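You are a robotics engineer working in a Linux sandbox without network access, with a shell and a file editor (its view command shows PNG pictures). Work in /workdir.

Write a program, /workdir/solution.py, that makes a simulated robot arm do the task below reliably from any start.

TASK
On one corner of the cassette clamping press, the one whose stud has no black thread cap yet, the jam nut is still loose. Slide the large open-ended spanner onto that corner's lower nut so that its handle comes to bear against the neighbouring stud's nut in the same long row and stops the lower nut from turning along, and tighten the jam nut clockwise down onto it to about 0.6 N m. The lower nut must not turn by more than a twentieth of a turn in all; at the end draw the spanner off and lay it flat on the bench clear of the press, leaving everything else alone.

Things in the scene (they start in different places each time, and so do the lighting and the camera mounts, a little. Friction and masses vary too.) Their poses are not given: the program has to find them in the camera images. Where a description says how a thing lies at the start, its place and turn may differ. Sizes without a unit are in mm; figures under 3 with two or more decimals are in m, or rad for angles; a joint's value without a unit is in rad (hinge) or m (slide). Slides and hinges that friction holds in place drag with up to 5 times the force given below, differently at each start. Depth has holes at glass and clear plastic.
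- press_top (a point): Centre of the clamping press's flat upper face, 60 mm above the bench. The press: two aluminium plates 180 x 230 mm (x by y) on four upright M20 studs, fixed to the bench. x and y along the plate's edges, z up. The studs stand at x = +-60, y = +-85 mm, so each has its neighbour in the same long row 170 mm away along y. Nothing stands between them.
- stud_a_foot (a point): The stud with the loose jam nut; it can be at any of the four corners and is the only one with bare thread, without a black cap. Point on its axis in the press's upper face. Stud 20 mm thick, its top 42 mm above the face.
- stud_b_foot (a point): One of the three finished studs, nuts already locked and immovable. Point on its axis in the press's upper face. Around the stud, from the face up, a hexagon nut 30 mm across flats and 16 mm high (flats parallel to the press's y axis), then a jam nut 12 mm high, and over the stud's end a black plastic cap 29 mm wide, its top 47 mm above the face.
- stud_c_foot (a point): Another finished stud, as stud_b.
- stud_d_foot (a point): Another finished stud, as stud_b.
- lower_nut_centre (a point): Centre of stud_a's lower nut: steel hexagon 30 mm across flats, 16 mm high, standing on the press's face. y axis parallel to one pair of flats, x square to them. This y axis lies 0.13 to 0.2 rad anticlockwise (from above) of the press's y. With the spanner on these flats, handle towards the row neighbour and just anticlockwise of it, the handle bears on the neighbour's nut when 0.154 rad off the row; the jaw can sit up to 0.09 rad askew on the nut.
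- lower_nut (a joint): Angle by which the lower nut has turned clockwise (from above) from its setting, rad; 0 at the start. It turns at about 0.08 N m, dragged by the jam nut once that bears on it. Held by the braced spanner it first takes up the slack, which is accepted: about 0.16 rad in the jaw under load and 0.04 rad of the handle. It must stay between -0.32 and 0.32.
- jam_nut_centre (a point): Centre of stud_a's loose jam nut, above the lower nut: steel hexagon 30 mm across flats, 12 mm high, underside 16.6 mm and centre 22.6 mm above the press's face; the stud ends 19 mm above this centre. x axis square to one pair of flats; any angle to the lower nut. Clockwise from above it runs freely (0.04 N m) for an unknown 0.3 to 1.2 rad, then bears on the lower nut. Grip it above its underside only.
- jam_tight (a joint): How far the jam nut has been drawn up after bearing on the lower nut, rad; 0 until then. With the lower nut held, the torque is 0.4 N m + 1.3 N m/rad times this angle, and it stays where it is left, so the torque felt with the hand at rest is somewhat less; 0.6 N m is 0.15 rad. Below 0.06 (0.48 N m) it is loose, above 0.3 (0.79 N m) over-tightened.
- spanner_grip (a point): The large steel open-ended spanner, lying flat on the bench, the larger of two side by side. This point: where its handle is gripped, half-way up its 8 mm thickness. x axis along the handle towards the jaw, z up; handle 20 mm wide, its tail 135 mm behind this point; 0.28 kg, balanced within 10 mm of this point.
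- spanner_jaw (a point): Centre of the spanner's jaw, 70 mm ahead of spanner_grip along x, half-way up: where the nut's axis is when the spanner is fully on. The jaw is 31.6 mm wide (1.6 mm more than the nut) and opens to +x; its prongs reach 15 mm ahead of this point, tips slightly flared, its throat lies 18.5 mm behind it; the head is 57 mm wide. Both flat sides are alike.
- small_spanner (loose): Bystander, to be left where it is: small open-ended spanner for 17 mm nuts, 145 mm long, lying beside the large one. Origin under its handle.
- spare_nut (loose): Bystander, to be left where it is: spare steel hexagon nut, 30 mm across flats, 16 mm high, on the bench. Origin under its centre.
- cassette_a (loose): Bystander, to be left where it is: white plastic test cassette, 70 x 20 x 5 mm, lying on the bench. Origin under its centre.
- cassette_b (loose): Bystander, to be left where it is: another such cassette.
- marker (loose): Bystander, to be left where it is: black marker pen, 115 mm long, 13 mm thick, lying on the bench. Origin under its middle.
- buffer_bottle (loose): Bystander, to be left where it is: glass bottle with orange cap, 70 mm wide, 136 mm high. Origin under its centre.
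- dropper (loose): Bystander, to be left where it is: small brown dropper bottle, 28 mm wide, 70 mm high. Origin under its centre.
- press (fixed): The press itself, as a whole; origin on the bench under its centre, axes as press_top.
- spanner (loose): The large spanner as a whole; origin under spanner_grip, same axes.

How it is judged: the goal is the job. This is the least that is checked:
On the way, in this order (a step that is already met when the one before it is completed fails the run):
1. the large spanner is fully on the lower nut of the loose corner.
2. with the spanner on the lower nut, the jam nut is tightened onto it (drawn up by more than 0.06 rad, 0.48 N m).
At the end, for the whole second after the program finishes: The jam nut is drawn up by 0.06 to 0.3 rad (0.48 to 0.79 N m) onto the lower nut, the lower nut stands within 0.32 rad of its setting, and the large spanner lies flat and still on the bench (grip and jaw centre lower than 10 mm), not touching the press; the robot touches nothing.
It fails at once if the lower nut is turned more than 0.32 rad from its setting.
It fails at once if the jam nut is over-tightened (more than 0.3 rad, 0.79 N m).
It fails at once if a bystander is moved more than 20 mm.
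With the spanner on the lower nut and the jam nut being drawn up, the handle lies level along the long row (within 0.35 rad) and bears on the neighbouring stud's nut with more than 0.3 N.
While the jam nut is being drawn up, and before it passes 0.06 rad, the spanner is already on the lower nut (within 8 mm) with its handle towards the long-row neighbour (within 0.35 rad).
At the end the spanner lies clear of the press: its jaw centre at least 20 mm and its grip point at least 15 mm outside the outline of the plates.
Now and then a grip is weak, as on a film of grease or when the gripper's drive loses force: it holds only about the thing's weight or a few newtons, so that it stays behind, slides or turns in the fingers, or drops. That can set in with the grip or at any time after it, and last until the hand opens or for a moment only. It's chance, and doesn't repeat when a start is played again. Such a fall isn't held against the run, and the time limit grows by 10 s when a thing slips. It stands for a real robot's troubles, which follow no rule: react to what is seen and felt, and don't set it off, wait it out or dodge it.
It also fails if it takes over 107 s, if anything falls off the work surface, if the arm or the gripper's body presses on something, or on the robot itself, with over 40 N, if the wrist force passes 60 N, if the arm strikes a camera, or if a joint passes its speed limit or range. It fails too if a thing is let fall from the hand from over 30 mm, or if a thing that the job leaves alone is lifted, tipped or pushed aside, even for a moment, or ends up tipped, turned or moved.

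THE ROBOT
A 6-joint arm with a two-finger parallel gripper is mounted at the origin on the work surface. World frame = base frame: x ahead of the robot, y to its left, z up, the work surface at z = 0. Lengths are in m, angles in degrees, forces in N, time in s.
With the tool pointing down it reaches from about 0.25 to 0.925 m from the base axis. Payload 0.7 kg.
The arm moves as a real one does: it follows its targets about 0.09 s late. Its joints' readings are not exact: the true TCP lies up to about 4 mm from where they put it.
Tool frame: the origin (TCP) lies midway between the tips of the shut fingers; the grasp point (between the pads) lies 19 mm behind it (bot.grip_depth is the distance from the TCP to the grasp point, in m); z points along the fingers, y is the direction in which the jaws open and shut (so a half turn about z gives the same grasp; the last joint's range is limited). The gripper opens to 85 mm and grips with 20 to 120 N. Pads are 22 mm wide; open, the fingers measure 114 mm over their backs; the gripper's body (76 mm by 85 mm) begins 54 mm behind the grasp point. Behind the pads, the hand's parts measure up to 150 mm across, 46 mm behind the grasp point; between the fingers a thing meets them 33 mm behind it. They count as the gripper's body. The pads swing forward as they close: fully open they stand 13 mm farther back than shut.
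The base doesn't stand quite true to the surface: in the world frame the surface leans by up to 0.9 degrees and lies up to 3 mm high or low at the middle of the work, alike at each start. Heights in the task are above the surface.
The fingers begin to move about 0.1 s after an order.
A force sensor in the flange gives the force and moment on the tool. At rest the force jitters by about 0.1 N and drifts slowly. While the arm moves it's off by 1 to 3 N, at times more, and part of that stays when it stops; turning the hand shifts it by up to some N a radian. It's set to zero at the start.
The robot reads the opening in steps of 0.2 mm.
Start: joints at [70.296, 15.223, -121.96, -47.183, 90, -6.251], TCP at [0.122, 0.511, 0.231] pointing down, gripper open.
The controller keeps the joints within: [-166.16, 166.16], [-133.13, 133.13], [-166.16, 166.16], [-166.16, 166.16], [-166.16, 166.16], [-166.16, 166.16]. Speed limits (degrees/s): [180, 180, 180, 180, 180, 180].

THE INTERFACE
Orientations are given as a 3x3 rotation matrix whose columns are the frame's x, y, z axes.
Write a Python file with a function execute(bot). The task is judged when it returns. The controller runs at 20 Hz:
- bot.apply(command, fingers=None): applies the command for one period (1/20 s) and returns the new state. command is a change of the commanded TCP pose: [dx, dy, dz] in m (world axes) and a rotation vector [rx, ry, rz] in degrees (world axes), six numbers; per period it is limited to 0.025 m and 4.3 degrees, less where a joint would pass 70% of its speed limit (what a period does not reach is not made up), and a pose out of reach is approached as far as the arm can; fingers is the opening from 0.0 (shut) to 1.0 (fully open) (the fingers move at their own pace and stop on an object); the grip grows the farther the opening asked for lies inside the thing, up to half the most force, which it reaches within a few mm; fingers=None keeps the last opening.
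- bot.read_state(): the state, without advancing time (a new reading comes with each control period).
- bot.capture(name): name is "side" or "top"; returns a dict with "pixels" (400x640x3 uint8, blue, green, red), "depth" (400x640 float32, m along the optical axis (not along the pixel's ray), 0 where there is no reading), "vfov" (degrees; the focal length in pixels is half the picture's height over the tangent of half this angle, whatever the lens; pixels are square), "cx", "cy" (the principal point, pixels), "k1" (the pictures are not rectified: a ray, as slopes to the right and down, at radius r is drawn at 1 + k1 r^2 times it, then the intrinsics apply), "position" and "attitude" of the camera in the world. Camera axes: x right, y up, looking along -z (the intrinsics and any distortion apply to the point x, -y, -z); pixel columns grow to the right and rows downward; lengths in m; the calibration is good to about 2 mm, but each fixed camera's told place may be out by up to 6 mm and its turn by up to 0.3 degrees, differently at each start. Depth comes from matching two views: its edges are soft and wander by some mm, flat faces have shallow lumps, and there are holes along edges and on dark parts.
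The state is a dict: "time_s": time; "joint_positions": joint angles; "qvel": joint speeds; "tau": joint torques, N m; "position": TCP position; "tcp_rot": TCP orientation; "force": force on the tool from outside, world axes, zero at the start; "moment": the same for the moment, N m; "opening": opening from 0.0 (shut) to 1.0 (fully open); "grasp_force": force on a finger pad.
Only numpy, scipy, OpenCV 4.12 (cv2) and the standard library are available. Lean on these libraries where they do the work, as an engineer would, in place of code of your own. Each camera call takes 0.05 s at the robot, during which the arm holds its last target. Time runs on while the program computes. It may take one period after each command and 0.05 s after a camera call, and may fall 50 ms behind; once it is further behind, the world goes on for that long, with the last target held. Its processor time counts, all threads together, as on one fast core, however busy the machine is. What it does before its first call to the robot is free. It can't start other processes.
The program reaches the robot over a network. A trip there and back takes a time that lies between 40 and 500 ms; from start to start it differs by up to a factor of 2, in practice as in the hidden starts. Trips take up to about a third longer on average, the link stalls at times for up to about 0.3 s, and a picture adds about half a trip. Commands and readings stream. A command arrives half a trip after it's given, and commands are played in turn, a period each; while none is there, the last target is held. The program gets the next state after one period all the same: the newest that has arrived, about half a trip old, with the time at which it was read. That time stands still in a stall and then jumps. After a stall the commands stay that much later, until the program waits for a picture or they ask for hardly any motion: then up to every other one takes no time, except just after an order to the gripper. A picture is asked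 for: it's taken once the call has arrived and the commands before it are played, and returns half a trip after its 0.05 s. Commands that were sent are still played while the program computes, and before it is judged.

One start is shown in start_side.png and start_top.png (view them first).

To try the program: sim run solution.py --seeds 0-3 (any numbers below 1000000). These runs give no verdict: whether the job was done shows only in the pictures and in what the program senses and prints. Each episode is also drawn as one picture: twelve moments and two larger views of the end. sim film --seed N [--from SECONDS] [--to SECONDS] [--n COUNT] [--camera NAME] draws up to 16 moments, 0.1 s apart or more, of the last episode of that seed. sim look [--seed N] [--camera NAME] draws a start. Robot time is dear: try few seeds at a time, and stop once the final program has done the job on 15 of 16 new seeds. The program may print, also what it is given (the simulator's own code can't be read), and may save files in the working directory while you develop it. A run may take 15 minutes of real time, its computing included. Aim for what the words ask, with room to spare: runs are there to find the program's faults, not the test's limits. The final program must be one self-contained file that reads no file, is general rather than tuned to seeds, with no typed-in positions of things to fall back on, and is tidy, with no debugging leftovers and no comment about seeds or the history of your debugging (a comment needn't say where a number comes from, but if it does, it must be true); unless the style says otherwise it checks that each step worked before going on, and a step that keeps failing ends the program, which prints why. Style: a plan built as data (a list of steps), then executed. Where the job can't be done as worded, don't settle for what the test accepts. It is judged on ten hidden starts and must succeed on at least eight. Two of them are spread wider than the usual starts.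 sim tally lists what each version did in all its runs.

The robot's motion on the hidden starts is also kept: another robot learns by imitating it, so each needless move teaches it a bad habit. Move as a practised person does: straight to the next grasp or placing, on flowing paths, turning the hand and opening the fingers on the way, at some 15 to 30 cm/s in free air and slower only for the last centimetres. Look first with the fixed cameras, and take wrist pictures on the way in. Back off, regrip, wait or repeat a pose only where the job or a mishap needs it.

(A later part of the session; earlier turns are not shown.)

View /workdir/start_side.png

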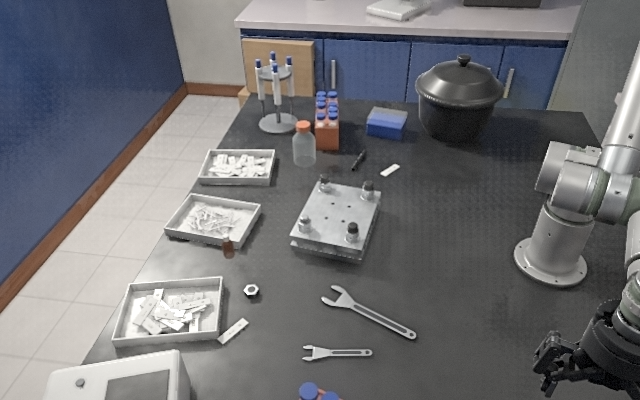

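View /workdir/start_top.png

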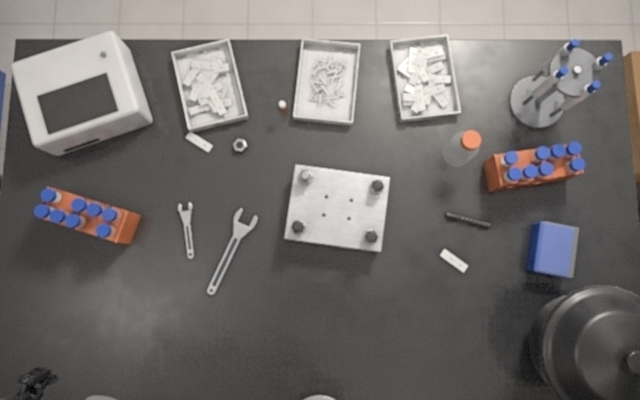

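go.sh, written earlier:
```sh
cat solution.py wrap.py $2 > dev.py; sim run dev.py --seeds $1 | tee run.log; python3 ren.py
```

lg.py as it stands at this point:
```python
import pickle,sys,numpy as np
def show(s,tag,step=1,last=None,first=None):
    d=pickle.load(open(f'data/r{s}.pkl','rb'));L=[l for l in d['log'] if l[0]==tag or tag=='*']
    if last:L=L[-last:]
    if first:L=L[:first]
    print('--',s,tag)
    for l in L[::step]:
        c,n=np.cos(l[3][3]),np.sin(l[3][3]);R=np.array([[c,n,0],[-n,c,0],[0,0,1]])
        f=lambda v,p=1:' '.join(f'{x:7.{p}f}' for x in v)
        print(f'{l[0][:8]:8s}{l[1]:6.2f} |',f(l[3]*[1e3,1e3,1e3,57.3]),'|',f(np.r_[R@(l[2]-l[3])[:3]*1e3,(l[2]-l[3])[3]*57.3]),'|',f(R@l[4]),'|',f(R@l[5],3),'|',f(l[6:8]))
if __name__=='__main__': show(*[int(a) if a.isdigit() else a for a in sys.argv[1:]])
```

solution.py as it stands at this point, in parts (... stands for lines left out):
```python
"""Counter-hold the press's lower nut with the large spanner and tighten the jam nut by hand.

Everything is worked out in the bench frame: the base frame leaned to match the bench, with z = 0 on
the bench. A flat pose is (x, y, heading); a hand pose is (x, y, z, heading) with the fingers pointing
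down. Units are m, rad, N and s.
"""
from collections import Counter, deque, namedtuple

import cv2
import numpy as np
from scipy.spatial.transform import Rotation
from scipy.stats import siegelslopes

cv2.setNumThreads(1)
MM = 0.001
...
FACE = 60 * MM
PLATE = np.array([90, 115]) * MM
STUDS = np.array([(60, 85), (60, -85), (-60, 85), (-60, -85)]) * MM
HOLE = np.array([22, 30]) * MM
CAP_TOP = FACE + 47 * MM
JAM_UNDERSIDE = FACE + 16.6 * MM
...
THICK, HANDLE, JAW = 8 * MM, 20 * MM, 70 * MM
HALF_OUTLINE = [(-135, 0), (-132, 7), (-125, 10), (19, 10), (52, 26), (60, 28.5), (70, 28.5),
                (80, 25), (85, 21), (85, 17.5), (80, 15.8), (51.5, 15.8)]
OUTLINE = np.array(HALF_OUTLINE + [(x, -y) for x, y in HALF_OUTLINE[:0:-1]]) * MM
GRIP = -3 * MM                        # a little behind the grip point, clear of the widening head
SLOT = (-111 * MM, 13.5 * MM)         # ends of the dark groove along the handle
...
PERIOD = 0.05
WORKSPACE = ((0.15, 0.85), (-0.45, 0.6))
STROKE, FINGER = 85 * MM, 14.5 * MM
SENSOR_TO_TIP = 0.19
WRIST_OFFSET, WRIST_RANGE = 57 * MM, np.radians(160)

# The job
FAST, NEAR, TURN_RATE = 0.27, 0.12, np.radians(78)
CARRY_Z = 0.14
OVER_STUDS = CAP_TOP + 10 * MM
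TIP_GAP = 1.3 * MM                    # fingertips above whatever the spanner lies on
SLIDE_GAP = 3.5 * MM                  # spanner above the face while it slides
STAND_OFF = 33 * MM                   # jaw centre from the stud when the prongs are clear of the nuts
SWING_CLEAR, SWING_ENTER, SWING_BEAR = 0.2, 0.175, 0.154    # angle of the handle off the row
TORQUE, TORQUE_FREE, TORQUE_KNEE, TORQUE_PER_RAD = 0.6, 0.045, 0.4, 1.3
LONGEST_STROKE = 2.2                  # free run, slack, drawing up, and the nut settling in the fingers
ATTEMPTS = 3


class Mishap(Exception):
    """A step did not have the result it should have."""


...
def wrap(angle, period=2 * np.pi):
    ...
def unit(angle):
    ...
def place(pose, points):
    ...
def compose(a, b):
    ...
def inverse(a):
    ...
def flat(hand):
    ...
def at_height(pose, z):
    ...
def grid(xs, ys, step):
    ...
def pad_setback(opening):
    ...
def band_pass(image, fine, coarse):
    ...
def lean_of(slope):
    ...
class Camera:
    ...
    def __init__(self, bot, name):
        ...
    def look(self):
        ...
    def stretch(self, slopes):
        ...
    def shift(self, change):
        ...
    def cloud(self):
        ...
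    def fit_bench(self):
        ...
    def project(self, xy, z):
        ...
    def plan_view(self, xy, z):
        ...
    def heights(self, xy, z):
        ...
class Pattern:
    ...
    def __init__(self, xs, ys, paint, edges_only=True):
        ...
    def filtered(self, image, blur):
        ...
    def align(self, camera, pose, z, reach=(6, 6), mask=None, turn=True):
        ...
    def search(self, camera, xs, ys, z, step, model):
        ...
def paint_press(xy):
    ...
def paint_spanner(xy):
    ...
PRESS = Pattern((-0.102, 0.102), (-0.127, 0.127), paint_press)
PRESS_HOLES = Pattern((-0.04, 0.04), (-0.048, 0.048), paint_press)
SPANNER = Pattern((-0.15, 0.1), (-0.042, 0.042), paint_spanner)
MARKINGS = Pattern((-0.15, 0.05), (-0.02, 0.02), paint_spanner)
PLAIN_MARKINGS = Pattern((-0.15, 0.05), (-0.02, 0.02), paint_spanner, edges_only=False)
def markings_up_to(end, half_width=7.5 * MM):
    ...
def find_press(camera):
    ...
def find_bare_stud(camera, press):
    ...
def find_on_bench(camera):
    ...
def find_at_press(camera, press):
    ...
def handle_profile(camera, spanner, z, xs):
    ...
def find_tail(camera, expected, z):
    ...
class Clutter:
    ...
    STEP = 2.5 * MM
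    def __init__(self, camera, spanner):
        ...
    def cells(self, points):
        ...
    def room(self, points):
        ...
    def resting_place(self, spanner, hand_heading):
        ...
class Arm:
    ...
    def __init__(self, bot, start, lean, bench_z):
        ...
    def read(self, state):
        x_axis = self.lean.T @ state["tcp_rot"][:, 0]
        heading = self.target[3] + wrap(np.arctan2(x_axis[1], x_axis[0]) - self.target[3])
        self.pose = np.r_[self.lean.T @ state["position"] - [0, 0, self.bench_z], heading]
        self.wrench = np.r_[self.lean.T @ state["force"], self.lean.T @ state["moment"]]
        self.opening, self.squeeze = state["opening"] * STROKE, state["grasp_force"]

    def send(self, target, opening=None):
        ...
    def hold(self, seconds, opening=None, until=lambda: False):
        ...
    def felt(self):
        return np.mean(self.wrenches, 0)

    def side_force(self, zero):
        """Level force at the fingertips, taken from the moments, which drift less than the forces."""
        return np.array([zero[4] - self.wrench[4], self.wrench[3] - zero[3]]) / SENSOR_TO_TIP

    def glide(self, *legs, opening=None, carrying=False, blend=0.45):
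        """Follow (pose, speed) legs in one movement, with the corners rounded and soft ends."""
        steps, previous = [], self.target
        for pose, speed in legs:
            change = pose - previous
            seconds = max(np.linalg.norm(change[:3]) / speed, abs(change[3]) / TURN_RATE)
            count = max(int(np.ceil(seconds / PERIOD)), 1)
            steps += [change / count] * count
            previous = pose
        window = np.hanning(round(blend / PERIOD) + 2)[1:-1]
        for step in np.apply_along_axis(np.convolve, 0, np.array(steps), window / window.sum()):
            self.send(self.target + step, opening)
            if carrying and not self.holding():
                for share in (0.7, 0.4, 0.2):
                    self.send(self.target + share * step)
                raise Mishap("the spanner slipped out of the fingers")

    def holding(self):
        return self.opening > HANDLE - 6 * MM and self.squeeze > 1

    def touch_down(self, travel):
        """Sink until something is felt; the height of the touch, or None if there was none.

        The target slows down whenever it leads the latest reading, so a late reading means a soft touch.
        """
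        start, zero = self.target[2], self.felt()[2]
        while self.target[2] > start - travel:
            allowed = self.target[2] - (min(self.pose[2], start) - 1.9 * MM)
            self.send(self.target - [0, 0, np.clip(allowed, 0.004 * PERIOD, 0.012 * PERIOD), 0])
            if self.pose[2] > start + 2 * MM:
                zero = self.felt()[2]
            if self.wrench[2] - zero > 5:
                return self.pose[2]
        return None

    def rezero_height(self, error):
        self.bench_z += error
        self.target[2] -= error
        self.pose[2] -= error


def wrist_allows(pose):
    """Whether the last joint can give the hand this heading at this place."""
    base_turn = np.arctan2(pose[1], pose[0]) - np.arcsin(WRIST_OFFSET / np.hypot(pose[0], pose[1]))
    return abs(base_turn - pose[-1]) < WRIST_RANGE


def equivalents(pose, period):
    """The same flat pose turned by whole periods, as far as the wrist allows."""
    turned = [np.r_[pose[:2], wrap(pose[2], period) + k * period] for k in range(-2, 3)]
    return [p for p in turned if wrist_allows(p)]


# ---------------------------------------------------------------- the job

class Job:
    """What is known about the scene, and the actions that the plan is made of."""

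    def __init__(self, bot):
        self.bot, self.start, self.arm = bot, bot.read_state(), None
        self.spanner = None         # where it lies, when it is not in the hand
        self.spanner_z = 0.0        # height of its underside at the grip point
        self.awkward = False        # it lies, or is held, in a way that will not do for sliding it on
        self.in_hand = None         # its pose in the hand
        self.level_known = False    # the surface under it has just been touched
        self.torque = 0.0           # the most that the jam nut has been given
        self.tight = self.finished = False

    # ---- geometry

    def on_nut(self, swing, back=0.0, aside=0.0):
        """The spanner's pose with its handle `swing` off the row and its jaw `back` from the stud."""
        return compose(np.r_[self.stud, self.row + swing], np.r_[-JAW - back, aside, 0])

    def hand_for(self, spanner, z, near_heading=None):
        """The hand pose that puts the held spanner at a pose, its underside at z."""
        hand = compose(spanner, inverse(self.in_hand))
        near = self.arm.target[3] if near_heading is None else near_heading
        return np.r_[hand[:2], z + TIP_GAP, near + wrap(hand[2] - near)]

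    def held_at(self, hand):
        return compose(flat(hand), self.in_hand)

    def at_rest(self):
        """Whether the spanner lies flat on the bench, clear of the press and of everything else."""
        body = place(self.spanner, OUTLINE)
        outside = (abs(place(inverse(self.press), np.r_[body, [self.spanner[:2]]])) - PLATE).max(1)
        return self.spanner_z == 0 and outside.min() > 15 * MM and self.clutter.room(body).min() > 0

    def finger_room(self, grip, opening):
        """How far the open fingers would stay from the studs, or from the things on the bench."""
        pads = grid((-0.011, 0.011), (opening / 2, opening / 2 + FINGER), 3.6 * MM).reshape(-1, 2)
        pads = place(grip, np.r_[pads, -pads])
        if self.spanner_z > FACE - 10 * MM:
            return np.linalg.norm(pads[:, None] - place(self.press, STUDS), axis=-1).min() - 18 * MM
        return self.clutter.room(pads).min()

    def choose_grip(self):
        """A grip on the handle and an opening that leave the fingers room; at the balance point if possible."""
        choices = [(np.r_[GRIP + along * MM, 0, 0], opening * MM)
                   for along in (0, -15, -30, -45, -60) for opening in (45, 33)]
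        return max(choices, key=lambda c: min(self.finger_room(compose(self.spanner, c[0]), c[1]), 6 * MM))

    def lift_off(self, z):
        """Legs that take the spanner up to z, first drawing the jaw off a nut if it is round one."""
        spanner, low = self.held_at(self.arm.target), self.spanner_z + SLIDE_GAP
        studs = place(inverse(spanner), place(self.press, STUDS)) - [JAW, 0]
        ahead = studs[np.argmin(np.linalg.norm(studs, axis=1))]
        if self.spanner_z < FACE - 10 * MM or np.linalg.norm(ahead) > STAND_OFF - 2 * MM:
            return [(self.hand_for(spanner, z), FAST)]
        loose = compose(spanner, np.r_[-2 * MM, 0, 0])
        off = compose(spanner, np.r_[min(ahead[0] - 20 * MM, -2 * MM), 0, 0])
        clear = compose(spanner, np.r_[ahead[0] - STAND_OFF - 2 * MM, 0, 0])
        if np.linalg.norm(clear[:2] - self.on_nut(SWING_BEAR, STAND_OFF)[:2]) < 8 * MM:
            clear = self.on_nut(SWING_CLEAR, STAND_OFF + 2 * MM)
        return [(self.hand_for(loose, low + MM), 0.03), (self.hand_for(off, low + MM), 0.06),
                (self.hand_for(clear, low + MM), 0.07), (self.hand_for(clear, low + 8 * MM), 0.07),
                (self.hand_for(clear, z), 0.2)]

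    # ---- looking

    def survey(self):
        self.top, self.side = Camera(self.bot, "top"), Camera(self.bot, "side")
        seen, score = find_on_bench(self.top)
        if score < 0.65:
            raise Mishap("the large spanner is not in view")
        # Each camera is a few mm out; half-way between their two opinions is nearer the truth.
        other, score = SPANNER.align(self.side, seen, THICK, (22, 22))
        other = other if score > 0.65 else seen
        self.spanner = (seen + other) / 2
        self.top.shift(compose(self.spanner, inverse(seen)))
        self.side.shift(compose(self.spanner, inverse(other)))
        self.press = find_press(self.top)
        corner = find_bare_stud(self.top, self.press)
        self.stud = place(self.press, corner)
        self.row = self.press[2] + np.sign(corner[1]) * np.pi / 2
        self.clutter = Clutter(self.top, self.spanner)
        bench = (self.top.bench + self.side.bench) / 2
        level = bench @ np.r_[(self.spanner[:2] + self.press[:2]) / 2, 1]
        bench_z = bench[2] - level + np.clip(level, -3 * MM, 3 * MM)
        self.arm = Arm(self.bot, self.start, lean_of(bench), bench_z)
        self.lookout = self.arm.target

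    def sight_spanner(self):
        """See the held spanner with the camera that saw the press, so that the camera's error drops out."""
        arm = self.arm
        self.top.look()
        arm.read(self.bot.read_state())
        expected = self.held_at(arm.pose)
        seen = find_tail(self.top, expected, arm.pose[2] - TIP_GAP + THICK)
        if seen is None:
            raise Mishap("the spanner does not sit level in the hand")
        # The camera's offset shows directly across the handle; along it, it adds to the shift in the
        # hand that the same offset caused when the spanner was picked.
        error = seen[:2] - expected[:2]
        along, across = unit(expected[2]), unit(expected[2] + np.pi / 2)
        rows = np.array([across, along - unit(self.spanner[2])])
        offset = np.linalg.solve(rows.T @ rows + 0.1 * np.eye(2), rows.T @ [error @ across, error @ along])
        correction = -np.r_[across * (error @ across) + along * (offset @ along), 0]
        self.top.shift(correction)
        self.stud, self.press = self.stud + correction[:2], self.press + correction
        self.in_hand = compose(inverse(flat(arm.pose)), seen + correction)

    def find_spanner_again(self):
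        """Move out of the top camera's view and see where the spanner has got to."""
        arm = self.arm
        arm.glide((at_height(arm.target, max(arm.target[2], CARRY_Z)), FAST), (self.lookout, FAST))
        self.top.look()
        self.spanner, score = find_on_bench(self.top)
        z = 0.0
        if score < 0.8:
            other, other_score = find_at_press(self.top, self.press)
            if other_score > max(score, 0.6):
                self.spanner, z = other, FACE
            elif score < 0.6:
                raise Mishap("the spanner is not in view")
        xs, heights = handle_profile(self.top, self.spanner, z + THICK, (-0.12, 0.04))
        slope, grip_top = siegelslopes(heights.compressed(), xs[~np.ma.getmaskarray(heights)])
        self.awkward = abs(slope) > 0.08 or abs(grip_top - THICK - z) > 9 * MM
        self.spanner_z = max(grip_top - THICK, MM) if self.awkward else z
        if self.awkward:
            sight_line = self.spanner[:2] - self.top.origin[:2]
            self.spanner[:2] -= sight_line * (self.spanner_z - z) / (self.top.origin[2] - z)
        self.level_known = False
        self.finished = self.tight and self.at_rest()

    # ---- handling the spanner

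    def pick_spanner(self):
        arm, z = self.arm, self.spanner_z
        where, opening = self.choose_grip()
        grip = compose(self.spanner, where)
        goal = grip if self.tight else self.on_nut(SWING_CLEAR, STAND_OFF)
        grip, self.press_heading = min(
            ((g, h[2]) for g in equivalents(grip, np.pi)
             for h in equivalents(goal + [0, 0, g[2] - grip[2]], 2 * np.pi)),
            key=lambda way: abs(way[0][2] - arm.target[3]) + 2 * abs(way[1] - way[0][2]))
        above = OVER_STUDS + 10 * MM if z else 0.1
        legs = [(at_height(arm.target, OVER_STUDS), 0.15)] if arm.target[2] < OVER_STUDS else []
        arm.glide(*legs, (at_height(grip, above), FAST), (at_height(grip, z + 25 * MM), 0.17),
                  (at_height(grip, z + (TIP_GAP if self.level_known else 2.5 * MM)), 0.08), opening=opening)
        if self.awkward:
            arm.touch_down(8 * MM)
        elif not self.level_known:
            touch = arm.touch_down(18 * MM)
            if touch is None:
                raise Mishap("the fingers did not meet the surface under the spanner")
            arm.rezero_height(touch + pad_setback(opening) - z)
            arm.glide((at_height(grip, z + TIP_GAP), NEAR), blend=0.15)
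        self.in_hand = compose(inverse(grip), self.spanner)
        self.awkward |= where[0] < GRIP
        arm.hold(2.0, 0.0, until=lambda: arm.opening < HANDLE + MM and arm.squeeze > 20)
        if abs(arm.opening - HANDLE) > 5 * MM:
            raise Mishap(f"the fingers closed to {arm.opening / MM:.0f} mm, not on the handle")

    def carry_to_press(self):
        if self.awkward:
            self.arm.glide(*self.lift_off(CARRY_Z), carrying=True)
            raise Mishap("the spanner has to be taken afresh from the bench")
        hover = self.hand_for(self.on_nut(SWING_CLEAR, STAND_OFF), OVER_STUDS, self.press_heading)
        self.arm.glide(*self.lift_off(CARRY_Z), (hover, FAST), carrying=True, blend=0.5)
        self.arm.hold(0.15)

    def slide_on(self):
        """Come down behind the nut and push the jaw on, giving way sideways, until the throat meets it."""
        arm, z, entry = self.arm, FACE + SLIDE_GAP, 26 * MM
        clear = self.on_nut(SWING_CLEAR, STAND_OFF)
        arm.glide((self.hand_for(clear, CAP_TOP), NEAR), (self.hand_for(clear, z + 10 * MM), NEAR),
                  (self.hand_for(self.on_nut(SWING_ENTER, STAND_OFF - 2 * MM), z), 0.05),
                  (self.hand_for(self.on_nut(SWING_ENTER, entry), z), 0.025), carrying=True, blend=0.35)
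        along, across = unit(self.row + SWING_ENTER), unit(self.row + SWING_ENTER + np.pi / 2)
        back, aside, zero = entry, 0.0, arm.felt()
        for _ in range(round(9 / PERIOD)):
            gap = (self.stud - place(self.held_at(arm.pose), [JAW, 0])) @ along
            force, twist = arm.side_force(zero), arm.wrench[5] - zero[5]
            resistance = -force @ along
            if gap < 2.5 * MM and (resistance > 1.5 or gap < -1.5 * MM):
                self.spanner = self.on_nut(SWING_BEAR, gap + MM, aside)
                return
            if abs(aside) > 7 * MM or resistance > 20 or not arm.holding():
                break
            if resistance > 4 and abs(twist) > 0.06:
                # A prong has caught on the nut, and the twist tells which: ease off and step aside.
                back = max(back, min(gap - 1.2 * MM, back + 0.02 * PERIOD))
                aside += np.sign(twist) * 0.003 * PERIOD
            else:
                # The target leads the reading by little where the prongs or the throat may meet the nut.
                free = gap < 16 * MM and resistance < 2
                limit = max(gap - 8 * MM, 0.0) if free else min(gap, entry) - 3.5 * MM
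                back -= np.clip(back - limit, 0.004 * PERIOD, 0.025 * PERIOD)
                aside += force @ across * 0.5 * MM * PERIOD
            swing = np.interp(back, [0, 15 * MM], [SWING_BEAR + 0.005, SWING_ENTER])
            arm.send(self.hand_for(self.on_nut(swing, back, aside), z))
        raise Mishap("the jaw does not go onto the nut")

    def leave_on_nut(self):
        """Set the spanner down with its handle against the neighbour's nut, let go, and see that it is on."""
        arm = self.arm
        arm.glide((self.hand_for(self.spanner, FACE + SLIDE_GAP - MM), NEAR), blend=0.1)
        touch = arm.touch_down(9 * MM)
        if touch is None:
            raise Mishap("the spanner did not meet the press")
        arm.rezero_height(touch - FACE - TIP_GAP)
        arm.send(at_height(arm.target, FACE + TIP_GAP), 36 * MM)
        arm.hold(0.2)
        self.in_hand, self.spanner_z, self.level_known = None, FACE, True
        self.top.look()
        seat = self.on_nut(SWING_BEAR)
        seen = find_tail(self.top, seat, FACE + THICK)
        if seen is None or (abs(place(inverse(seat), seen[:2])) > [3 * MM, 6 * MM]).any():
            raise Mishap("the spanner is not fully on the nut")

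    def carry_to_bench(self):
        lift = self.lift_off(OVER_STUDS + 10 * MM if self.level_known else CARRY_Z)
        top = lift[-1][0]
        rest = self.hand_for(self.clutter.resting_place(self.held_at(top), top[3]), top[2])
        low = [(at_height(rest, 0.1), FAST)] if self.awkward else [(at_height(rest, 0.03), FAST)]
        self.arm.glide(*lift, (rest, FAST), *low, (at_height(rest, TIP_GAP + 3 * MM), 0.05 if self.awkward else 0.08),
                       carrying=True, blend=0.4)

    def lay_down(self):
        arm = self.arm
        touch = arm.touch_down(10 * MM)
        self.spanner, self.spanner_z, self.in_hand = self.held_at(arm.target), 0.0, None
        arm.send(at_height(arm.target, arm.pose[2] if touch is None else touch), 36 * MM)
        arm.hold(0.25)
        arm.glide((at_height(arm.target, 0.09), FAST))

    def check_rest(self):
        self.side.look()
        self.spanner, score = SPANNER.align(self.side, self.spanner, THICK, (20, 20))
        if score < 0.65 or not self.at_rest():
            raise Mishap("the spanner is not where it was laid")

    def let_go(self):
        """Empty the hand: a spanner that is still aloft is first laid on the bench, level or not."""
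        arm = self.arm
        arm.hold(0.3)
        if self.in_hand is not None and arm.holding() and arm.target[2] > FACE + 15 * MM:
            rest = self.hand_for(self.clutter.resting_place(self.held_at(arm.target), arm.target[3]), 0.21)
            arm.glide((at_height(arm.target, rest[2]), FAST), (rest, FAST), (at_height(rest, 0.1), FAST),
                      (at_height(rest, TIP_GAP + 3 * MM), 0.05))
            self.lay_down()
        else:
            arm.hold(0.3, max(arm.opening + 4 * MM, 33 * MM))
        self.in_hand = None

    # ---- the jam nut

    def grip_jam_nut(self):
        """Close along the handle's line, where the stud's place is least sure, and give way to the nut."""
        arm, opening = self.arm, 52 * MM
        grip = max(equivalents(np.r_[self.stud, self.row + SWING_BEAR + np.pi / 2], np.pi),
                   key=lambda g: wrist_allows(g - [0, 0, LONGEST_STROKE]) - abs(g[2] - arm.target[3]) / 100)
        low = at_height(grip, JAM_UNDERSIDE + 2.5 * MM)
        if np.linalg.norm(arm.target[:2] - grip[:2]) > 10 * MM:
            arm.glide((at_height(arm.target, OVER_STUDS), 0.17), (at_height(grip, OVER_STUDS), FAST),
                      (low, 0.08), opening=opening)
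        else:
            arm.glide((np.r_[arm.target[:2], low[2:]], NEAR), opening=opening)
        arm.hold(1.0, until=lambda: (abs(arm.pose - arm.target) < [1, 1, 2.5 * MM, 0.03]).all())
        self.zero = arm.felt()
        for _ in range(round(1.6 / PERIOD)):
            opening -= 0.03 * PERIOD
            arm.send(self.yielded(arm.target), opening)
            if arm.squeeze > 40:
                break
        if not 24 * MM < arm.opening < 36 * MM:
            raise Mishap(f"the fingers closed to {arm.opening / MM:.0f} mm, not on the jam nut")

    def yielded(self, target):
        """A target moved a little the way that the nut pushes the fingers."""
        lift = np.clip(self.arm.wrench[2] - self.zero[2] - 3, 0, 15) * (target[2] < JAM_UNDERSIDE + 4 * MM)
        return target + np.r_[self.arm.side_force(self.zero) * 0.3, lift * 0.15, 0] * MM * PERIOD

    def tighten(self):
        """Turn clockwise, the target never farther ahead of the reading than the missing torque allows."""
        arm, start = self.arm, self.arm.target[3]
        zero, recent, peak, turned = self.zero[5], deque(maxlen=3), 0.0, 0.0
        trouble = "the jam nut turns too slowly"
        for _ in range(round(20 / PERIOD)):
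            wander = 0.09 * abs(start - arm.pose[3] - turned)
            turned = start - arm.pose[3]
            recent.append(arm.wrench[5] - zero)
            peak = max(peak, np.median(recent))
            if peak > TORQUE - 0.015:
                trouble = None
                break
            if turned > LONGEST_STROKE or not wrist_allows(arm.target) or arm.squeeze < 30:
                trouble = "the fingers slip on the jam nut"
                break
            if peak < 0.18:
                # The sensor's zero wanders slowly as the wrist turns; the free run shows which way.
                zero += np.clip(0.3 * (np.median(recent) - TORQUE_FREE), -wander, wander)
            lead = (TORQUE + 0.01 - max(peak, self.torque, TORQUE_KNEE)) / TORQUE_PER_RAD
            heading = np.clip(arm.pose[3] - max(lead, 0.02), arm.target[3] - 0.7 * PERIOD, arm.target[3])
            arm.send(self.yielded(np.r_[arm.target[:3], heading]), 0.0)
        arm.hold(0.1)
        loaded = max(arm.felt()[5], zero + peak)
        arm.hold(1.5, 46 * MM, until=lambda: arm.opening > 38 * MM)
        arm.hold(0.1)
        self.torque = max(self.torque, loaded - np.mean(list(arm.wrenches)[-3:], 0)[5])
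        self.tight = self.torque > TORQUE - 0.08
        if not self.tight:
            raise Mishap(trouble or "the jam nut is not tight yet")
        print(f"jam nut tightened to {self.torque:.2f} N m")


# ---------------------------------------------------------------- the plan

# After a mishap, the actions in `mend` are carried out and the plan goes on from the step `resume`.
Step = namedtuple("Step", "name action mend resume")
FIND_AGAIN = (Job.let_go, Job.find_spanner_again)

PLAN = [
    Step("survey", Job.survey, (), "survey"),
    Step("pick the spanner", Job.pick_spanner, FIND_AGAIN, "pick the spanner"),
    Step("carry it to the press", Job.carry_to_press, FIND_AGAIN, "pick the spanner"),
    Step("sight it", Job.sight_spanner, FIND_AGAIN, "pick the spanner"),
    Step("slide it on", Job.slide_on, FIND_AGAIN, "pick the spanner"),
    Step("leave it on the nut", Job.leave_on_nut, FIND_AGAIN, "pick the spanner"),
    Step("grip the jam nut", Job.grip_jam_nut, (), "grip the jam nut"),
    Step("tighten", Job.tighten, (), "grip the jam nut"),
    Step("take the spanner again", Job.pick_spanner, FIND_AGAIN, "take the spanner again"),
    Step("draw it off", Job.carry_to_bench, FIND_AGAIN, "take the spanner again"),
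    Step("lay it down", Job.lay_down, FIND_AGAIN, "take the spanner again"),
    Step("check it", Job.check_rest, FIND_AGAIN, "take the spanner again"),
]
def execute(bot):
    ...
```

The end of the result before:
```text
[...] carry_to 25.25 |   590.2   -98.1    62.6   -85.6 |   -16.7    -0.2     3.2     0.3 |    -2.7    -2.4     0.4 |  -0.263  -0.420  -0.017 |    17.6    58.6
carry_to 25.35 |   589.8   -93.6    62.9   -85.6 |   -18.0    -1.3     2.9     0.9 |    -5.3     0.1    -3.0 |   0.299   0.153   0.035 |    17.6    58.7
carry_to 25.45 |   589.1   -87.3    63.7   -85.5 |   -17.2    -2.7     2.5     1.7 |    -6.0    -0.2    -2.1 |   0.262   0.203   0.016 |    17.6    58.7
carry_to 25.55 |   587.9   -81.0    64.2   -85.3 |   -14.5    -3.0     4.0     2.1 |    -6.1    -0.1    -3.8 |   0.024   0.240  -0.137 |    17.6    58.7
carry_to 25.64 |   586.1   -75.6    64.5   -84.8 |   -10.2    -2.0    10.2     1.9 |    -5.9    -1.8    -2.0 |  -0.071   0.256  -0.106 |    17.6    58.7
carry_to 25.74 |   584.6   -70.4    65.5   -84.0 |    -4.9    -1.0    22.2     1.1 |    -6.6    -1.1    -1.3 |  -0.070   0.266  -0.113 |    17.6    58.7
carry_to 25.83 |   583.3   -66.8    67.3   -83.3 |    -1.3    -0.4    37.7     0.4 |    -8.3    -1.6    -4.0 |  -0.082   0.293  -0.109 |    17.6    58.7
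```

```bash
cd /workdir; python3 - <<'E'
s=open('solution.py').read()
def rep(a,b,n=1):
    global s
    assert s.count(a)>=1,a
    s=s.replace(a,b)
def between(a,b,new):
    global s
    i=s.index(a);j=s.index(b,i);s=s[:i]+new+s[j:]
rep("TIP_GAP = 1.3 * MM","TIP_GAP = 1.6 * MM")
rep("SLIDE_GAP = 3.5 * MM ","SLIDE_GAP = 1.8 * MM ")
rep("ATTEMPTS = 3","FIRM = 40                             # pad force of a sound grip\nATTEMPTS = 3")
rep('''state["grasp_force"]
''','''state["grasp_force"]
        self.time = state["time_s"]
''')
rep('''    def glide(self, *legs, opening=None, carrying=False, blend=0.45):
        """Follow (pose, speed) legs in one movement, with the corners rounded and soft ends."""''','''    def glide(self, *legs, opening=None, grip=0, blend=0.45):
        """Follow (pose, speed) legs in one movement, with the corners rounded and soft ends.

        When carrying, `grip` is the pad force below which the movement is broken off.
        """''')
rep("if carrying and not self.holding():","if grip and not self.holding(grip):")
rep('''raise Mishap("the spanner slipped out of the fingers")''','''raise Mishap("the spanner slips in the fingers")''')
rep('''    def holding(self):
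        return self.opening > HANDLE - 6 * MM and self.squeeze > 1''','''    def holding(self, force):
        return self.opening > HANDLE - 6 * MM and self.squeeze > force''')
s=s.replace("carrying=True","grip=FIRM")
between("    def touch_down","    def rezero_height",'''    def touch_down(self, travel):
        """Sink until something is felt; the height of the touch, or None if there was none.

        The target leads the latest reading by a set amount, which bounds the force whatever the delay.
        The lead grows only while the joints stick.
        """
        start, zero, stuck = self.target[2], self.felt()[2], 0.0
        while self.target[2] > start - travel:
            z, time = self.pose[2], self.time
            allowed = self.target[2] - (min(z, start) - 2 * MM - stuck)
            self.send(self.target - [0, 0, np.clip(allowed, 0, 0.012 * PERIOD), 0])
            if self.time > time:
                stuck = max(stuck + (0.05 * MM if z - self.pose[2] < 0.03 * MM else -0.1 * MM), 0)
            if self.pose[2] > start + 1.5 * MM:
                zero = self.felt()[2]
            if self.wrench[2] - zero > 4.5:
                return self.pose[2]
        return None

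    def close_on_handle(self, opening, z):
        """Close gently with the tips at z, then rise a little as the pads swing forward under load."""
        low = at_height(self.target, z)
        for width in np.r_[opening, opening, np.arange(opening, HANDLE + 2 * MM, -0.06 * PERIOD)]:
            self.send(low, width)
        self.send(low, 0.0)
        self.send(low + [0, 0, MM, 0])
        return self.hold(1.2, until=lambda: self.squeeze > FIRM + 10)

''')
between("        if self.awkward:\n            arm.touch_down","    def carry_to_press",'''        if self.awkward:
            touch = arm.touch_down(6 * MM)
            z = arm.target[2] if touch is None else touch + pad_setback(opening)
        elif not self.level_known:
            touch = arm.touch_down(17 * MM)
            if touch is None:
                raise Mishap("the fingers did not meet the surface under the spanner")
            arm.rezero_height(touch + pad_setback(opening) - z)
        if not arm.close_on_handle(opening, z + TIP_GAP):
            arm.hold(0.3, 33 * MM)
            if not arm.close_on_handle(33 * MM, z + TIP_GAP):
                raise Mishap("the grip on the handle is weak")
        if abs(arm.opening - HANDLE) > 5 * MM:
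            raise Mishap(f"the fingers closed to {arm.opening / MM:.0f} mm, not on the handle")
        self.in_hand = compose(inverse(grip), self.spanner)
        self.awkward |= where[0] < GRIP

''')
rep("(TIP_GAP if self.level_known else 2.5 * MM)), 0.08)","TIP_GAP), 0.08)")
between("    def slide_on","        along, across = unit(self.row",'''    def rest_on_press(self):
        """Come down behind the nut until the spanner lies on the face, which gives the face's true height."""
        arm = self.arm
        clear, lined_up = self.on_nut(SWING_CLEAR, STAND_OFF), self.on_nut(SWING_ENTER, STAND_OFF - 4 * MM)
        arm.glide((self.hand_for(clear, CAP_TOP), NEAR), (self.hand_for(clear, FACE + 14 * MM), NEAR),
                  (self.hand_for(lined_up, FACE + 2.5 * MM), 0.05), grip=FIRM, blend=0.35)
        touch = arm.touch_down(10 * MM)
        if touch is None or touch > FACE + TIP_GAP + 4.5 * MM:
            raise Mishap("the spanner does not come down flat on the press")
        arm.rezero_height(touch - FACE - TIP_GAP)

    def slide_on(self):
        """Push the jaw on, just above the face and giving way sideways, until the throat meets the nut."""
        arm, z, entry = self.arm, FACE + SLIDE_GAP, 26 * MM
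        arm.glide((self.hand_for(self.on_nut(SWING_ENTER, entry), z), NEAR), grip=FIRM, blend=0.15)
        arm.hold(1.0, until=lambda: arm.pose[2] > arm.target[2] - 1.3 * MM)
''')
rep("back, aside, zero = entry, 0.0, arm.felt()","back, aside, zero = entry, 0.0, arm.wrench")
rep("resistance > 20 or not arm.holding()","resistance > 20 or not arm.holding(FIRM)")
between("    def leave_on_nut","        self.in_hand, self.spanner_z, self.level_known",'''    def leave_on_nut(self):
        """Put the spanner down with its handle against the neighbour's nut, let go, and see that it is on."""
        arm = self.arm
        arm.glide((self.hand_for(self.spanner, FACE), NEAR), blend=0.15)
        arm.hold(0.25, 36 * MM)
''')
rep("self.spanner = self.on_nut(SWING_BEAR, gap + MM, aside)","self.spanner = self.on_nut(SWING_BEAR, gap + 0.5 * MM, aside)")
rep("low = self.held_at(self.arm.target), self.spanner_z + SLIDE_GAP","low = self.held_at(self.arm.target), self.spanner_z + 4 * MM")
s=s.replace("low + MM","low")
between("    def let_go","    # ---- the jam nut",'''    def let_go(self):
        """Empty the hand: a spanner that is still aloft is first laid on the bench, level or not."""
        arm = self.arm
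        arm.hold(1.0, until=lambda: np.linalg.norm(arm.pose[:3] - arm.target[:3]) < 3 * MM)
        over_press = (abs(place(inverse(self.press), arm.pose[:2])) < PLATE + 10 * MM).all()
        if self.in_hand is not None and arm.holding(1) and arm.pose[2] > over_press * FACE + 15 * MM:
            # A weak grip has no time to lose; in a firm one the spanner may hang aslant.
            height = 0.21 if arm.holding(FIRM) else max(arm.target[2], OVER_STUDS + 5 * MM)
            rest = self.hand_for(self.clutter.resting_place(self.held_at(arm.target), arm.target[3]), height)
            with suppress(Mishap):
                arm.glide((at_height(arm.target, rest[2]), FAST), (rest, FAST), (at_height(rest, 0.1), FAST),
                          (at_height(rest, TIP_GAP + 3 * MM), 0.06), grip=1)
                arm.touch_down(10 * MM)
        arm.hold(0.3, max(arm.opening + 4 * MM, 33 * MM))
        self.in_hand = None

''')
rep("from collections import Counter, deque, namedtuple\n","from collections import Counter, deque, namedtuple\nfrom contextlib import suppress\n")
rep("if arm.squeeze > 40:","if arm.squeeze > FIRM:")
rep("arm.squeeze < 30:","arm.squeeze < FIRM - 10:")
rep('''    Step("slide it on"''','''    Step("rest it on the press", Job.rest_on_press, FIND_AGAIN, "pick the spanner"),
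    Step("slide it on"''')
open('solution.py','w').write(s)
E
cat > fz.py <<'E'
import pickle,numpy as np,sys
for s in sys.argv[1:]:
    L=pickle.load(open(f'data/r{s}.pkl','rb'))['log'];m={}
    for l in L: m[l[0][:12]]=max(m.get(l[0][:12],0),round(np.linalg.norm(l[4])))
    print(s,m)
E
bash go.sh 8,12,17-20;  python3 fz.py 8 12 17 18 19 20; python3 lg.py 8 '*' 2 | awk '$1~/rest|slide|leave/'
```

```text
seed 8: ran (32.44 s, 0.28 s of it while the program computed)
   {'wrist_N': 21.81, 'joint_speed': 0.55}
    [1.0 pick_spanner] dz -2.0 [6.3 carry_to_press] tail [-11.94   2.35  -0.21] [9.7 rest_on_press] dz -0.1 [11.8 slide_on] [15.1 leave_on_nut] tail [ 0.37 -0.59  0.11] [15.8 grip_jam_nut] [19.6 tighten] jam nut tightened to 0.59 N m
    [23.4 pick_spanner] [25.8 carry_to_bench] [29.1 lay_down] done
    key 374019
seed 12: ran (29.47 s, 0.31 s of it while the program computed)
   {'wrist_N': 21.36, 'joint_speed': 0.52}
    [0.9 pick_spanner] dz -0.5 [5.9 carry_to_press] tail [ 2.74 -2.14 -0.12] [8.9 rest_on_press] dz 0.8 [10.6 slide_on] [13.9 leave_on_nut] tail [ 0.61 -0.79 -0.05] [14.6 grip_jam_nut] [18.1 tighten] jam nut tightened to 0.59 N m
    [20.3 pick_spanner] [23.0 carry_to_bench] [26.3 lay_down] done
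    key 361690
seed 17: stopped at 53.53 s: the force at the wrist passed 60 N (53.53 s, 0.51 s of it while the program computed)
   {'wrist_N': 60.1, 'joint_speed': 0.53}
    [0.7 pick_spanner] dz -3.6 [5.9 carry_to_press] tail None sight it: the spanner does not sit level in the hand
    [8.6 let_go] [12.6 find_spanner_again] [16.5 pick_spanner] dz 0.8 [37.5 carry_to_press] tail None sight it: the spanner does not sit level in the hand
    [39.5 let_go] key 380152
seed 18: ran (29.64 s, 0.3 s of it while the program computed)
   {'wrist_N': 23.39, 'joint_speed': 0.46}
    [0.8 pick_spanner] dz 0.1 [5.9 carry_to_press] tail [-0.94  3.33 -0.43] [9.9 rest_on_press] dz 2.8 [11.2 slide_on] [13.7 leave_on_nut] tail [-1.   -0.41 -0.31] [14.3 grip_jam_nut] [17.9 tighten] jam nut tightened to 0.62 N m
    [21.3 pick_spanner] [23.7 carry_to_bench] [26.3 lay_down] done
    key 362627
seed 19: ran (29.6 s, 0.29 s of it while the program computed)
   {'wrist_N': 19.64, 'joint_speed': 0.5}
    [1.0 pick_spanner] dz -0.2 [6.2 carry_to_press] tail [ 7.78 -6.86  0.02] [9.3 rest_on_press] dz 1.9 [10.7 slide_on] [13.6 leave_on_nut] tail [ 0.42 -1.06  0.35] [14.4 grip_jam_nut] [18.1 tighten] jam nut tightened to 0.59 N m
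    [20.8 pick_spanner] [23.4 carry_to_bench] [26.2 lay_down] done
    key 375598
seed 20: ran (33.05 s, 0.27 s of it while the program computed)
   {'wrist_N': 17.35, 'joint_speed': 0.51}
    [0.9 pick_spanner] dz -3.4 [7.0 carry_to_press] tail [-13.5   -2.38   0.06] [10.9 rest_on_press] dz -0.3 [13.0 slide_on] [16.1 leave_on_nut] tail [ 0.88 -1.45  0.24] [16.9 grip_jam_nut] [20.6 tighten] jam nut tightened to 0.59 N m
    [24.1 pick_spanner] [26.6 carry_to_bench] [29.9 lay_down] done
    key 374305
6 run
8 {'pick_spanner': 24, 'carry_to_pre': 12, 'rest_on_pres': 5, 'slide_on': 9, 'leave_on_nut': 8, 'grip_jam_nut': 13, 'tighten': 15, 'carry_to_ben': 23, 'lay_down': 14}
12 {'pick_spanner': 24, 'carry_to_pre': 6, 'rest_on_pres': 4, 'slide_on': 12, 'leave_on_nut': 7, 'grip_jam_nut': 19, 'tighten': 20, 'carry_to_ben': 18, 'lay_down': 12}
17 {'pick_spanner': 24, 'carry_to_pre': 5, 'let_go': 60, 'find_spanner': 4}
18 {'pick_spanner': 19, 'carry_to_pre': 8, 'rest_on_pres': 7, 'slide_on': 13, 'leave_on_nut': 6, 'grip_jam_nut': 24, 'tighten': 24, 'carry_to_ben': 18, 'lay_down': 14}
19 {'pick_spanner': 17, 'carry_to_pre': 6, 'rest_on_pres': 5, 'slide_on': 9, 'leave_on_nut': 8, 'grip_jam_nut': 19, 'tighten': 19, 'carry_to_ben': 18, 'lay_down': 12}
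20 {'pick_spanner': 19, 'carry_to_pre': 12, 'rest_on_pres': 12, 'slide_on': 14, 'leave_on_nut': 17, 'grip_jam_nut': 14, 'tighten': 19, 'carry_to_ben': 19, 'lay_down': 12}
rest_on_  9.75 |   611.4   -42.1   119.4   109.5 |     0.5    -0.5    -1.4     0.0 |    -1.4    -3.0    -3.0 |   0.001  -0.055   0.049 |    17.4    59.8
rest_on_  9.85 |   611.6   -42.1   119.2   109.5 |     4.3    -1.1    -4.6     0.1 |    -1.2    -2.6    -2.7 |  -0.005  -0.057   0.050 |    17.4    59.8
rest_on_  9.95 |   611.6   -42.1   119.0   109.5 |     9.4    -2.0   -11.7     0.2 |    -1.3    -3.0    -2.1 |   0.012  -0.039   0.049 |    17.4    59.8
rest_on_ 10.05 |   611.4   -42.0   118.0   109.5 |    11.4    -2.6   -20.5     0.2 |    -1.1    -2.1    -2.9 |   0.036  -0.056   0.040 |    17.4    59.8
rest_on_ 10.15 |   613.2   -40.3   116.0   109.4 |    10.6    -0.4   -29.3     0.3 |    -2.6    -3.1    -2.1 |  -0.024   0.020   0.054 |    17.4    59.8
rest_on_ 10.24 |   613.1   -35.5   109.8   109.5 |     6.5     1.4   -32.4     0.1 |    -1.4    -4.3    -1.9 |  -0.010  -0.071   0.061 |    17.4    59.8
rest_on_ 10.34 |   611.4   -31.7    98.8   109.7 |     3.5     1.8   -27.6    -0.5 |    -1.3    -3.7    -2.4 |   0.014  -0.087   0.047 |    17.4    59.8
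rest_on_ 10.45 |   610.3   -30.5    86.8   109.7 |     3.4     2.0   -19.9    -1.0 |    -1.7    -2.8    -3.1 |   0.032  -0.065   0.059 |    17.4    59.8
rest_on_ 10.55 |   609.9   -30.0    78.2   109.6 |     3.6     2.3   -13.7    -1.2 |    -1.3    -3.0    -3.4 |  -0.014  -0.038   0.073 |    17.4    59.8
rest_on_ 10.65 |   608.6   -29.0    71.4   109.2 |     2.4     1.6    -7.3    -0.8 |    -1.4    -2.9    -2.2 |   0.015  -0.039   0.064 |    17.4    59.8
rest_on_ 10.74 |   607.5   -27.9    67.5   108.8 |     1.0     0.8    -4.6    -0.4 |    -2.5    -3.3    -2.6 |   0.009  -0.056   0.066 |    17.4    59.8
rest_on_ 10.84 |   606.6   -27.1    65.1   108.5 |    -0.1     0.3    -3.0    -0.1 |    -2.0    -2.6    -2.8 |   0.021  -0.057   0.069 |    17.4    59.8
rest_on_ 10.95 |   606.6   -26.8    64.5   108.4 |    -0.3     0.3    -2.4    -0.0 |    -2.0    -2.9    -2.5 |   0.014  -0.054   0.057 |    17.4    59.8
rest_on_ 11.05 |   606.8   -26.9    63.9   108.3 |    -0.2     0.5    -1.8    -0.0 |    -1.7    -2.9    -2.4 |   0.020  -0.044   0.049 |    17.4    59.8
rest_on_ 11.15 |   606.7   -26.9    62.9   108.3 |    -0.3     0.4    -1.5    -0.0 |    -0.8    -3.0    -3.4 |  -0.004  -0.068   0.049 |    17.4    59.8
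rest_on_ 11.25 |   606.7   -26.9    62.7   108.3 |    -0.3     0.4    -2.0    -0.0 |    -0.9    -3.2    -3.2 |   0.013  -0.053   0.055 |    17.4    59.8
rest_on_ 11.34 |   606.7   -26.9    62.7   108.3 |    -0.3     0.4    -2.1    -0.0 |    -0.9    -3.2    -3.4 |   0.011  -0.057   0.042 |    17.4    59.8
rest_on_ 11.45 |   606.6   -26.9    62.2   108.3 |    -0.3     0.3    -1.7    -0.0 |    -0.4    -2.7    -3.5 |  -0.001  -0.066   0.049 |    17.4    59.8
rest_on_ 11.55 |   606.6   -26.9    61.5   108.3 |    -0.3     0.3    -1.8    -0.0 |    -1.7    -2.1    -0.4 |   0.134  -0.079   0.050 |    17.4    60.1
rest_on_ 11.65 |   606.6   -26.9    61.5   108.3 |    -0.3     0.4    -2.1    -0.0 |    -1.6    -2.5    -0.1 |   0.157  -0.086   0.054 |    17.4    60.2
rest_on_ 11.74 |   606.7   -26.9    61.5   108.3 |    -0.3     0.4    -2.1    -0.0 |    -1.4    -2.2     1.5 |   0.177  -0.143   0.059 |    17.4    60.3
slide_on 11.85 |   607.2   -27.0    61.6   108.3 |     0.8     0.8    -1.2    -0.0 |    -0.8    -1.1     7.5 |   0.363  -0.207   0.056 |    17.4    61.0
slide_on 11.94 |   607.4   -27.1    61.6   108.3 |     3.1     1.0     1.8    -0.0 |    -0.9    -0.9     8.1 |   0.398  -0.222   0.052 |    17.4    61.1
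slide_on 12.05 |   607.4   -27.1    61.6   108.3 |     3.2     1.1     1.8    -0.0 |    -1.1    -0.8     8.1 |   0.414  -0.219   0.048 |    17.4    61.1
slide_on 12.14 |   607.4   -27.0    61.6   108.3 |     3.1     1.1     1.8     0.0 |    -3.5    -0.7     7.3 |   0.272   0.254   0.063 |    17.4    61.0
slide_on 12.23 |   607.0   -25.5    61.6   108.3 |     1.5     1.1     1.8     0.0 |    -2.3    -3.4     3.1 |   0.005   0.119   0.066 |    17.4    60.5
slide_on 12.34 |   605.9   -24.5    61.6   108.3 |     0.2     0.4     1.8     0.0 |    -2.0    -3.3     2.8 |  -0.085   0.063   0.065 |    17.4    60.3
slide_on 12.45 |   605.0   -24.3    61.6   108.3 |    -0.3    -0.4     1.8    -0.0 |    -2.3    -3.2    -0.3 |  -0.064   0.002   0.063 |    17.4    60.0
slide_on 12.55 |   604.4   -24.1    61.7   108.3 |    -0.6    -0.9     1.7    -0.0 |    -1.6    -2.9    -2.9 |   0.012  -0.031   0.059 |    17.4    59.8
slide_on 12.64 |   604.4   -24.1    62.2   108.3 |    -0.6    -0.9     1.2    -0.0 |    -1.7    -3.0    -2.9 |   0.002  -0.046   0.065 |    17.4    59.8
slide_on 12.75 |   604.6   -24.1    62.8   108.3 |     1.9    -0.7     0.6    -0.0 |    -1.9    -3.4    -3.2 |   0.011  -0.054   0.061 |    17.4    59.8
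slide_on 12.85 |   604.8   -24.1    63.2   108.3 |     3.5    -0.5     0.2    -0.0 |    -1.6    -3.1    -3.2 |  -0.003  -0.071   0.064 |    17.4    59.8
slide_on 12.95 |   604.8   -23.9    63.4   108.3 |     3.8    -0.4     0.0     0.0 |    -1.7    -3.6    -3.5 |  -0.036  -0.026   0.074 |    17.4    59.8
slide_on 13.03 |   604.1   -22.4    63.3   108.3 |     2.7    -0.6     0.1     0.0 |    -1.8    -3.7    -4.5 |  -0.012  -0.055   0.068 |    17.4    59.8
slide_on 13.14 |   603.3   -20.2    63.1   108.4 |     2.4    -0.8     0.3    -0.0 |    -1.4    -3.4    -3.3 |   0.007  -0.077   0.052 |    17.4    59.8
slide_on 13.25 |   603.4   -19.6    63.3   108.4 |     3.4    -0.5     0.1    -0.0 |    -1.6    -2.9    -3.9 |  -0.010  -0.068   0.059 |    17.4    59.8
slide_on 13.35 |   603.6   -19.3    63.6   108.3 |     3.6    -0.2    -0.2     0.0 |    -2.3    -3.0    -3.5 |   0.003  -0.030   0.066 |    17.4    59.8
slide_on 13.45 |   603.2   -17.7    63.7   108.3 |     2.5    -0.1    -0.3     0.0 |    -1.9    -3.0    -2.8 |   0.003  -0.050   0.060 |    17.4    59.8
slide_on 13.54 |   602.8   -16.4    63.8   108.3 |     3.0    -0.0    -0.4    -0.0 |    -7.1    -1.4    -3.1 |   0.238   0.822   0.207 |    17.4    59.8
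slide_on 13.64 |   602.8   -16.4    64.0   108.3 |     1.2     0.3    -0.6     0.0 |    -6.8    -1.3    -2.9 |   0.285   0.917   0.226 |    17.4    59.8
slide_on 13.75 |   602.8   -16.3    64.1   108.3 |     1.1     0.6    -0.7     0.1 |    -8.5    -1.2    -3.2 |   0.270   1.330   0.238 |    17.4    59.8
slide_on 13.85 |   601.5   -14.1    63.6   108.3 |    -0.1     0.3    -0.2     0.0 |    -1.4    -1.1    -2.6 |   0.355  -0.066   0.187 |    17.4    59.8
slide_on 13.95 |   601.4   -13.8    63.5   108.3 |     2.1     0.6    -0.1    -0.1 |    -1.4    -1.4    -3.4 |   0.357  -0.074   0.196 |    17.4    59.8
slide_on 14.05 |   601.5   -13.8    63.5   108.4 |     4.6     0.9    -0.1    -0.3 |    -1.6    -1.4    -3.4 |   0.289  -0.093   0.184 |    17.4    59.8
slide_on 14.15 |   601.4   -13.8    63.7   108.4 |     7.1     1.1    -0.3    -0.5 |    -2.5    -1.5    -3.7 |   0.224   0.039   0.137 |    17.4    59.8
slide_on 14.25 |   600.6   -12.3    64.0   108.2 |     7.0     1.0    -0.6    -0.4 |    -1.7    -2.3    -3.3 |   0.178  -0.017   0.119 |    17.4    59.8
slide_on 14.35 |   599.5    -9.9    64.1   108.0 |     6.7     0.9    -0.7    -0.4 |    -1.7    -2.5    -2.8 |   0.127  -0.036   0.115 |    17.4    59.8
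slide_on 14.45 |   598.5    -7.5    64.1   107.9 |     6.5     0.9    -0.7    -0.4 |    -1.8    -3.1    -2.7 |   0.090  -0.053   0.088 |    17.4    59.8
slide_on 14.55 |   597.7    -5.7    64.1   107.8 |     6.0     0.9    -0.7    -0.4 |    -1.3    -2.2    -3.0 |   0.079  -0.047   0.090 |    17.4    59.8
slide_on 14.65 |   596.9    -3.7    64.0   107.7 |     4.3     0.7    -0.6    -0.2 |    -1.9    -2.9    -3.2 |   0.041  -0.033   0.076 |    17.4    59.8
slide_on 14.75 |   595.9    -1.3    64.0   107.5 |     2.1     0.5    -0.6    -0.1 |    -1.9    -3.1    -3.9 |   0.013  -0.060   0.051 |    17.4    59.8
slide_on 14.84 |   595.3     0.2    64.0   107.5 |     0.8     0.3    -0.6    -0.0 |    -1.0    -2.3    -4.1 |   0.001  -0.102   0.054 |    17.4    59.8
slide_on 14.95 |   595.2     0.5    64.1   107.4 |     1.0     0.4    -0.7     0.0 |    -2.9    -2.3    -3.8 |   0.046   0.212   0.051 |    17.4    59.8
leave_on 15.05 |   595.2     0.5    64.1   107.4 |     0.7     0.4    -1.1    -0.0 |    -3.8    -2.6    -3.7 |   0.027   0.402   0.046 |    17.4    59.8
leave_on 15.15 |   595.1     0.6    64.1   107.4 |    -0.6     0.7    -2.5    -0.2 |    -5.3    -3.0    -3.2 |   0.015   0.632   0.038 |    17.4    59.8
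leave_on 15.25 |   595.1     0.6    64.2   107.4 |    -0.7     0.7    -2.6    -0.2 |    -7.1    -2.6    -3.4 |   0.029   0.970   0.037 |    17.4    59.7
leave_on 15.35 |   595.1     0.6    64.3   107.3 |    -0.7     0.7    -2.7    -0.2 |    -6.6    -2.1    -3.3 |   0.155   0.998   0.080 |    17.4    59.7
```

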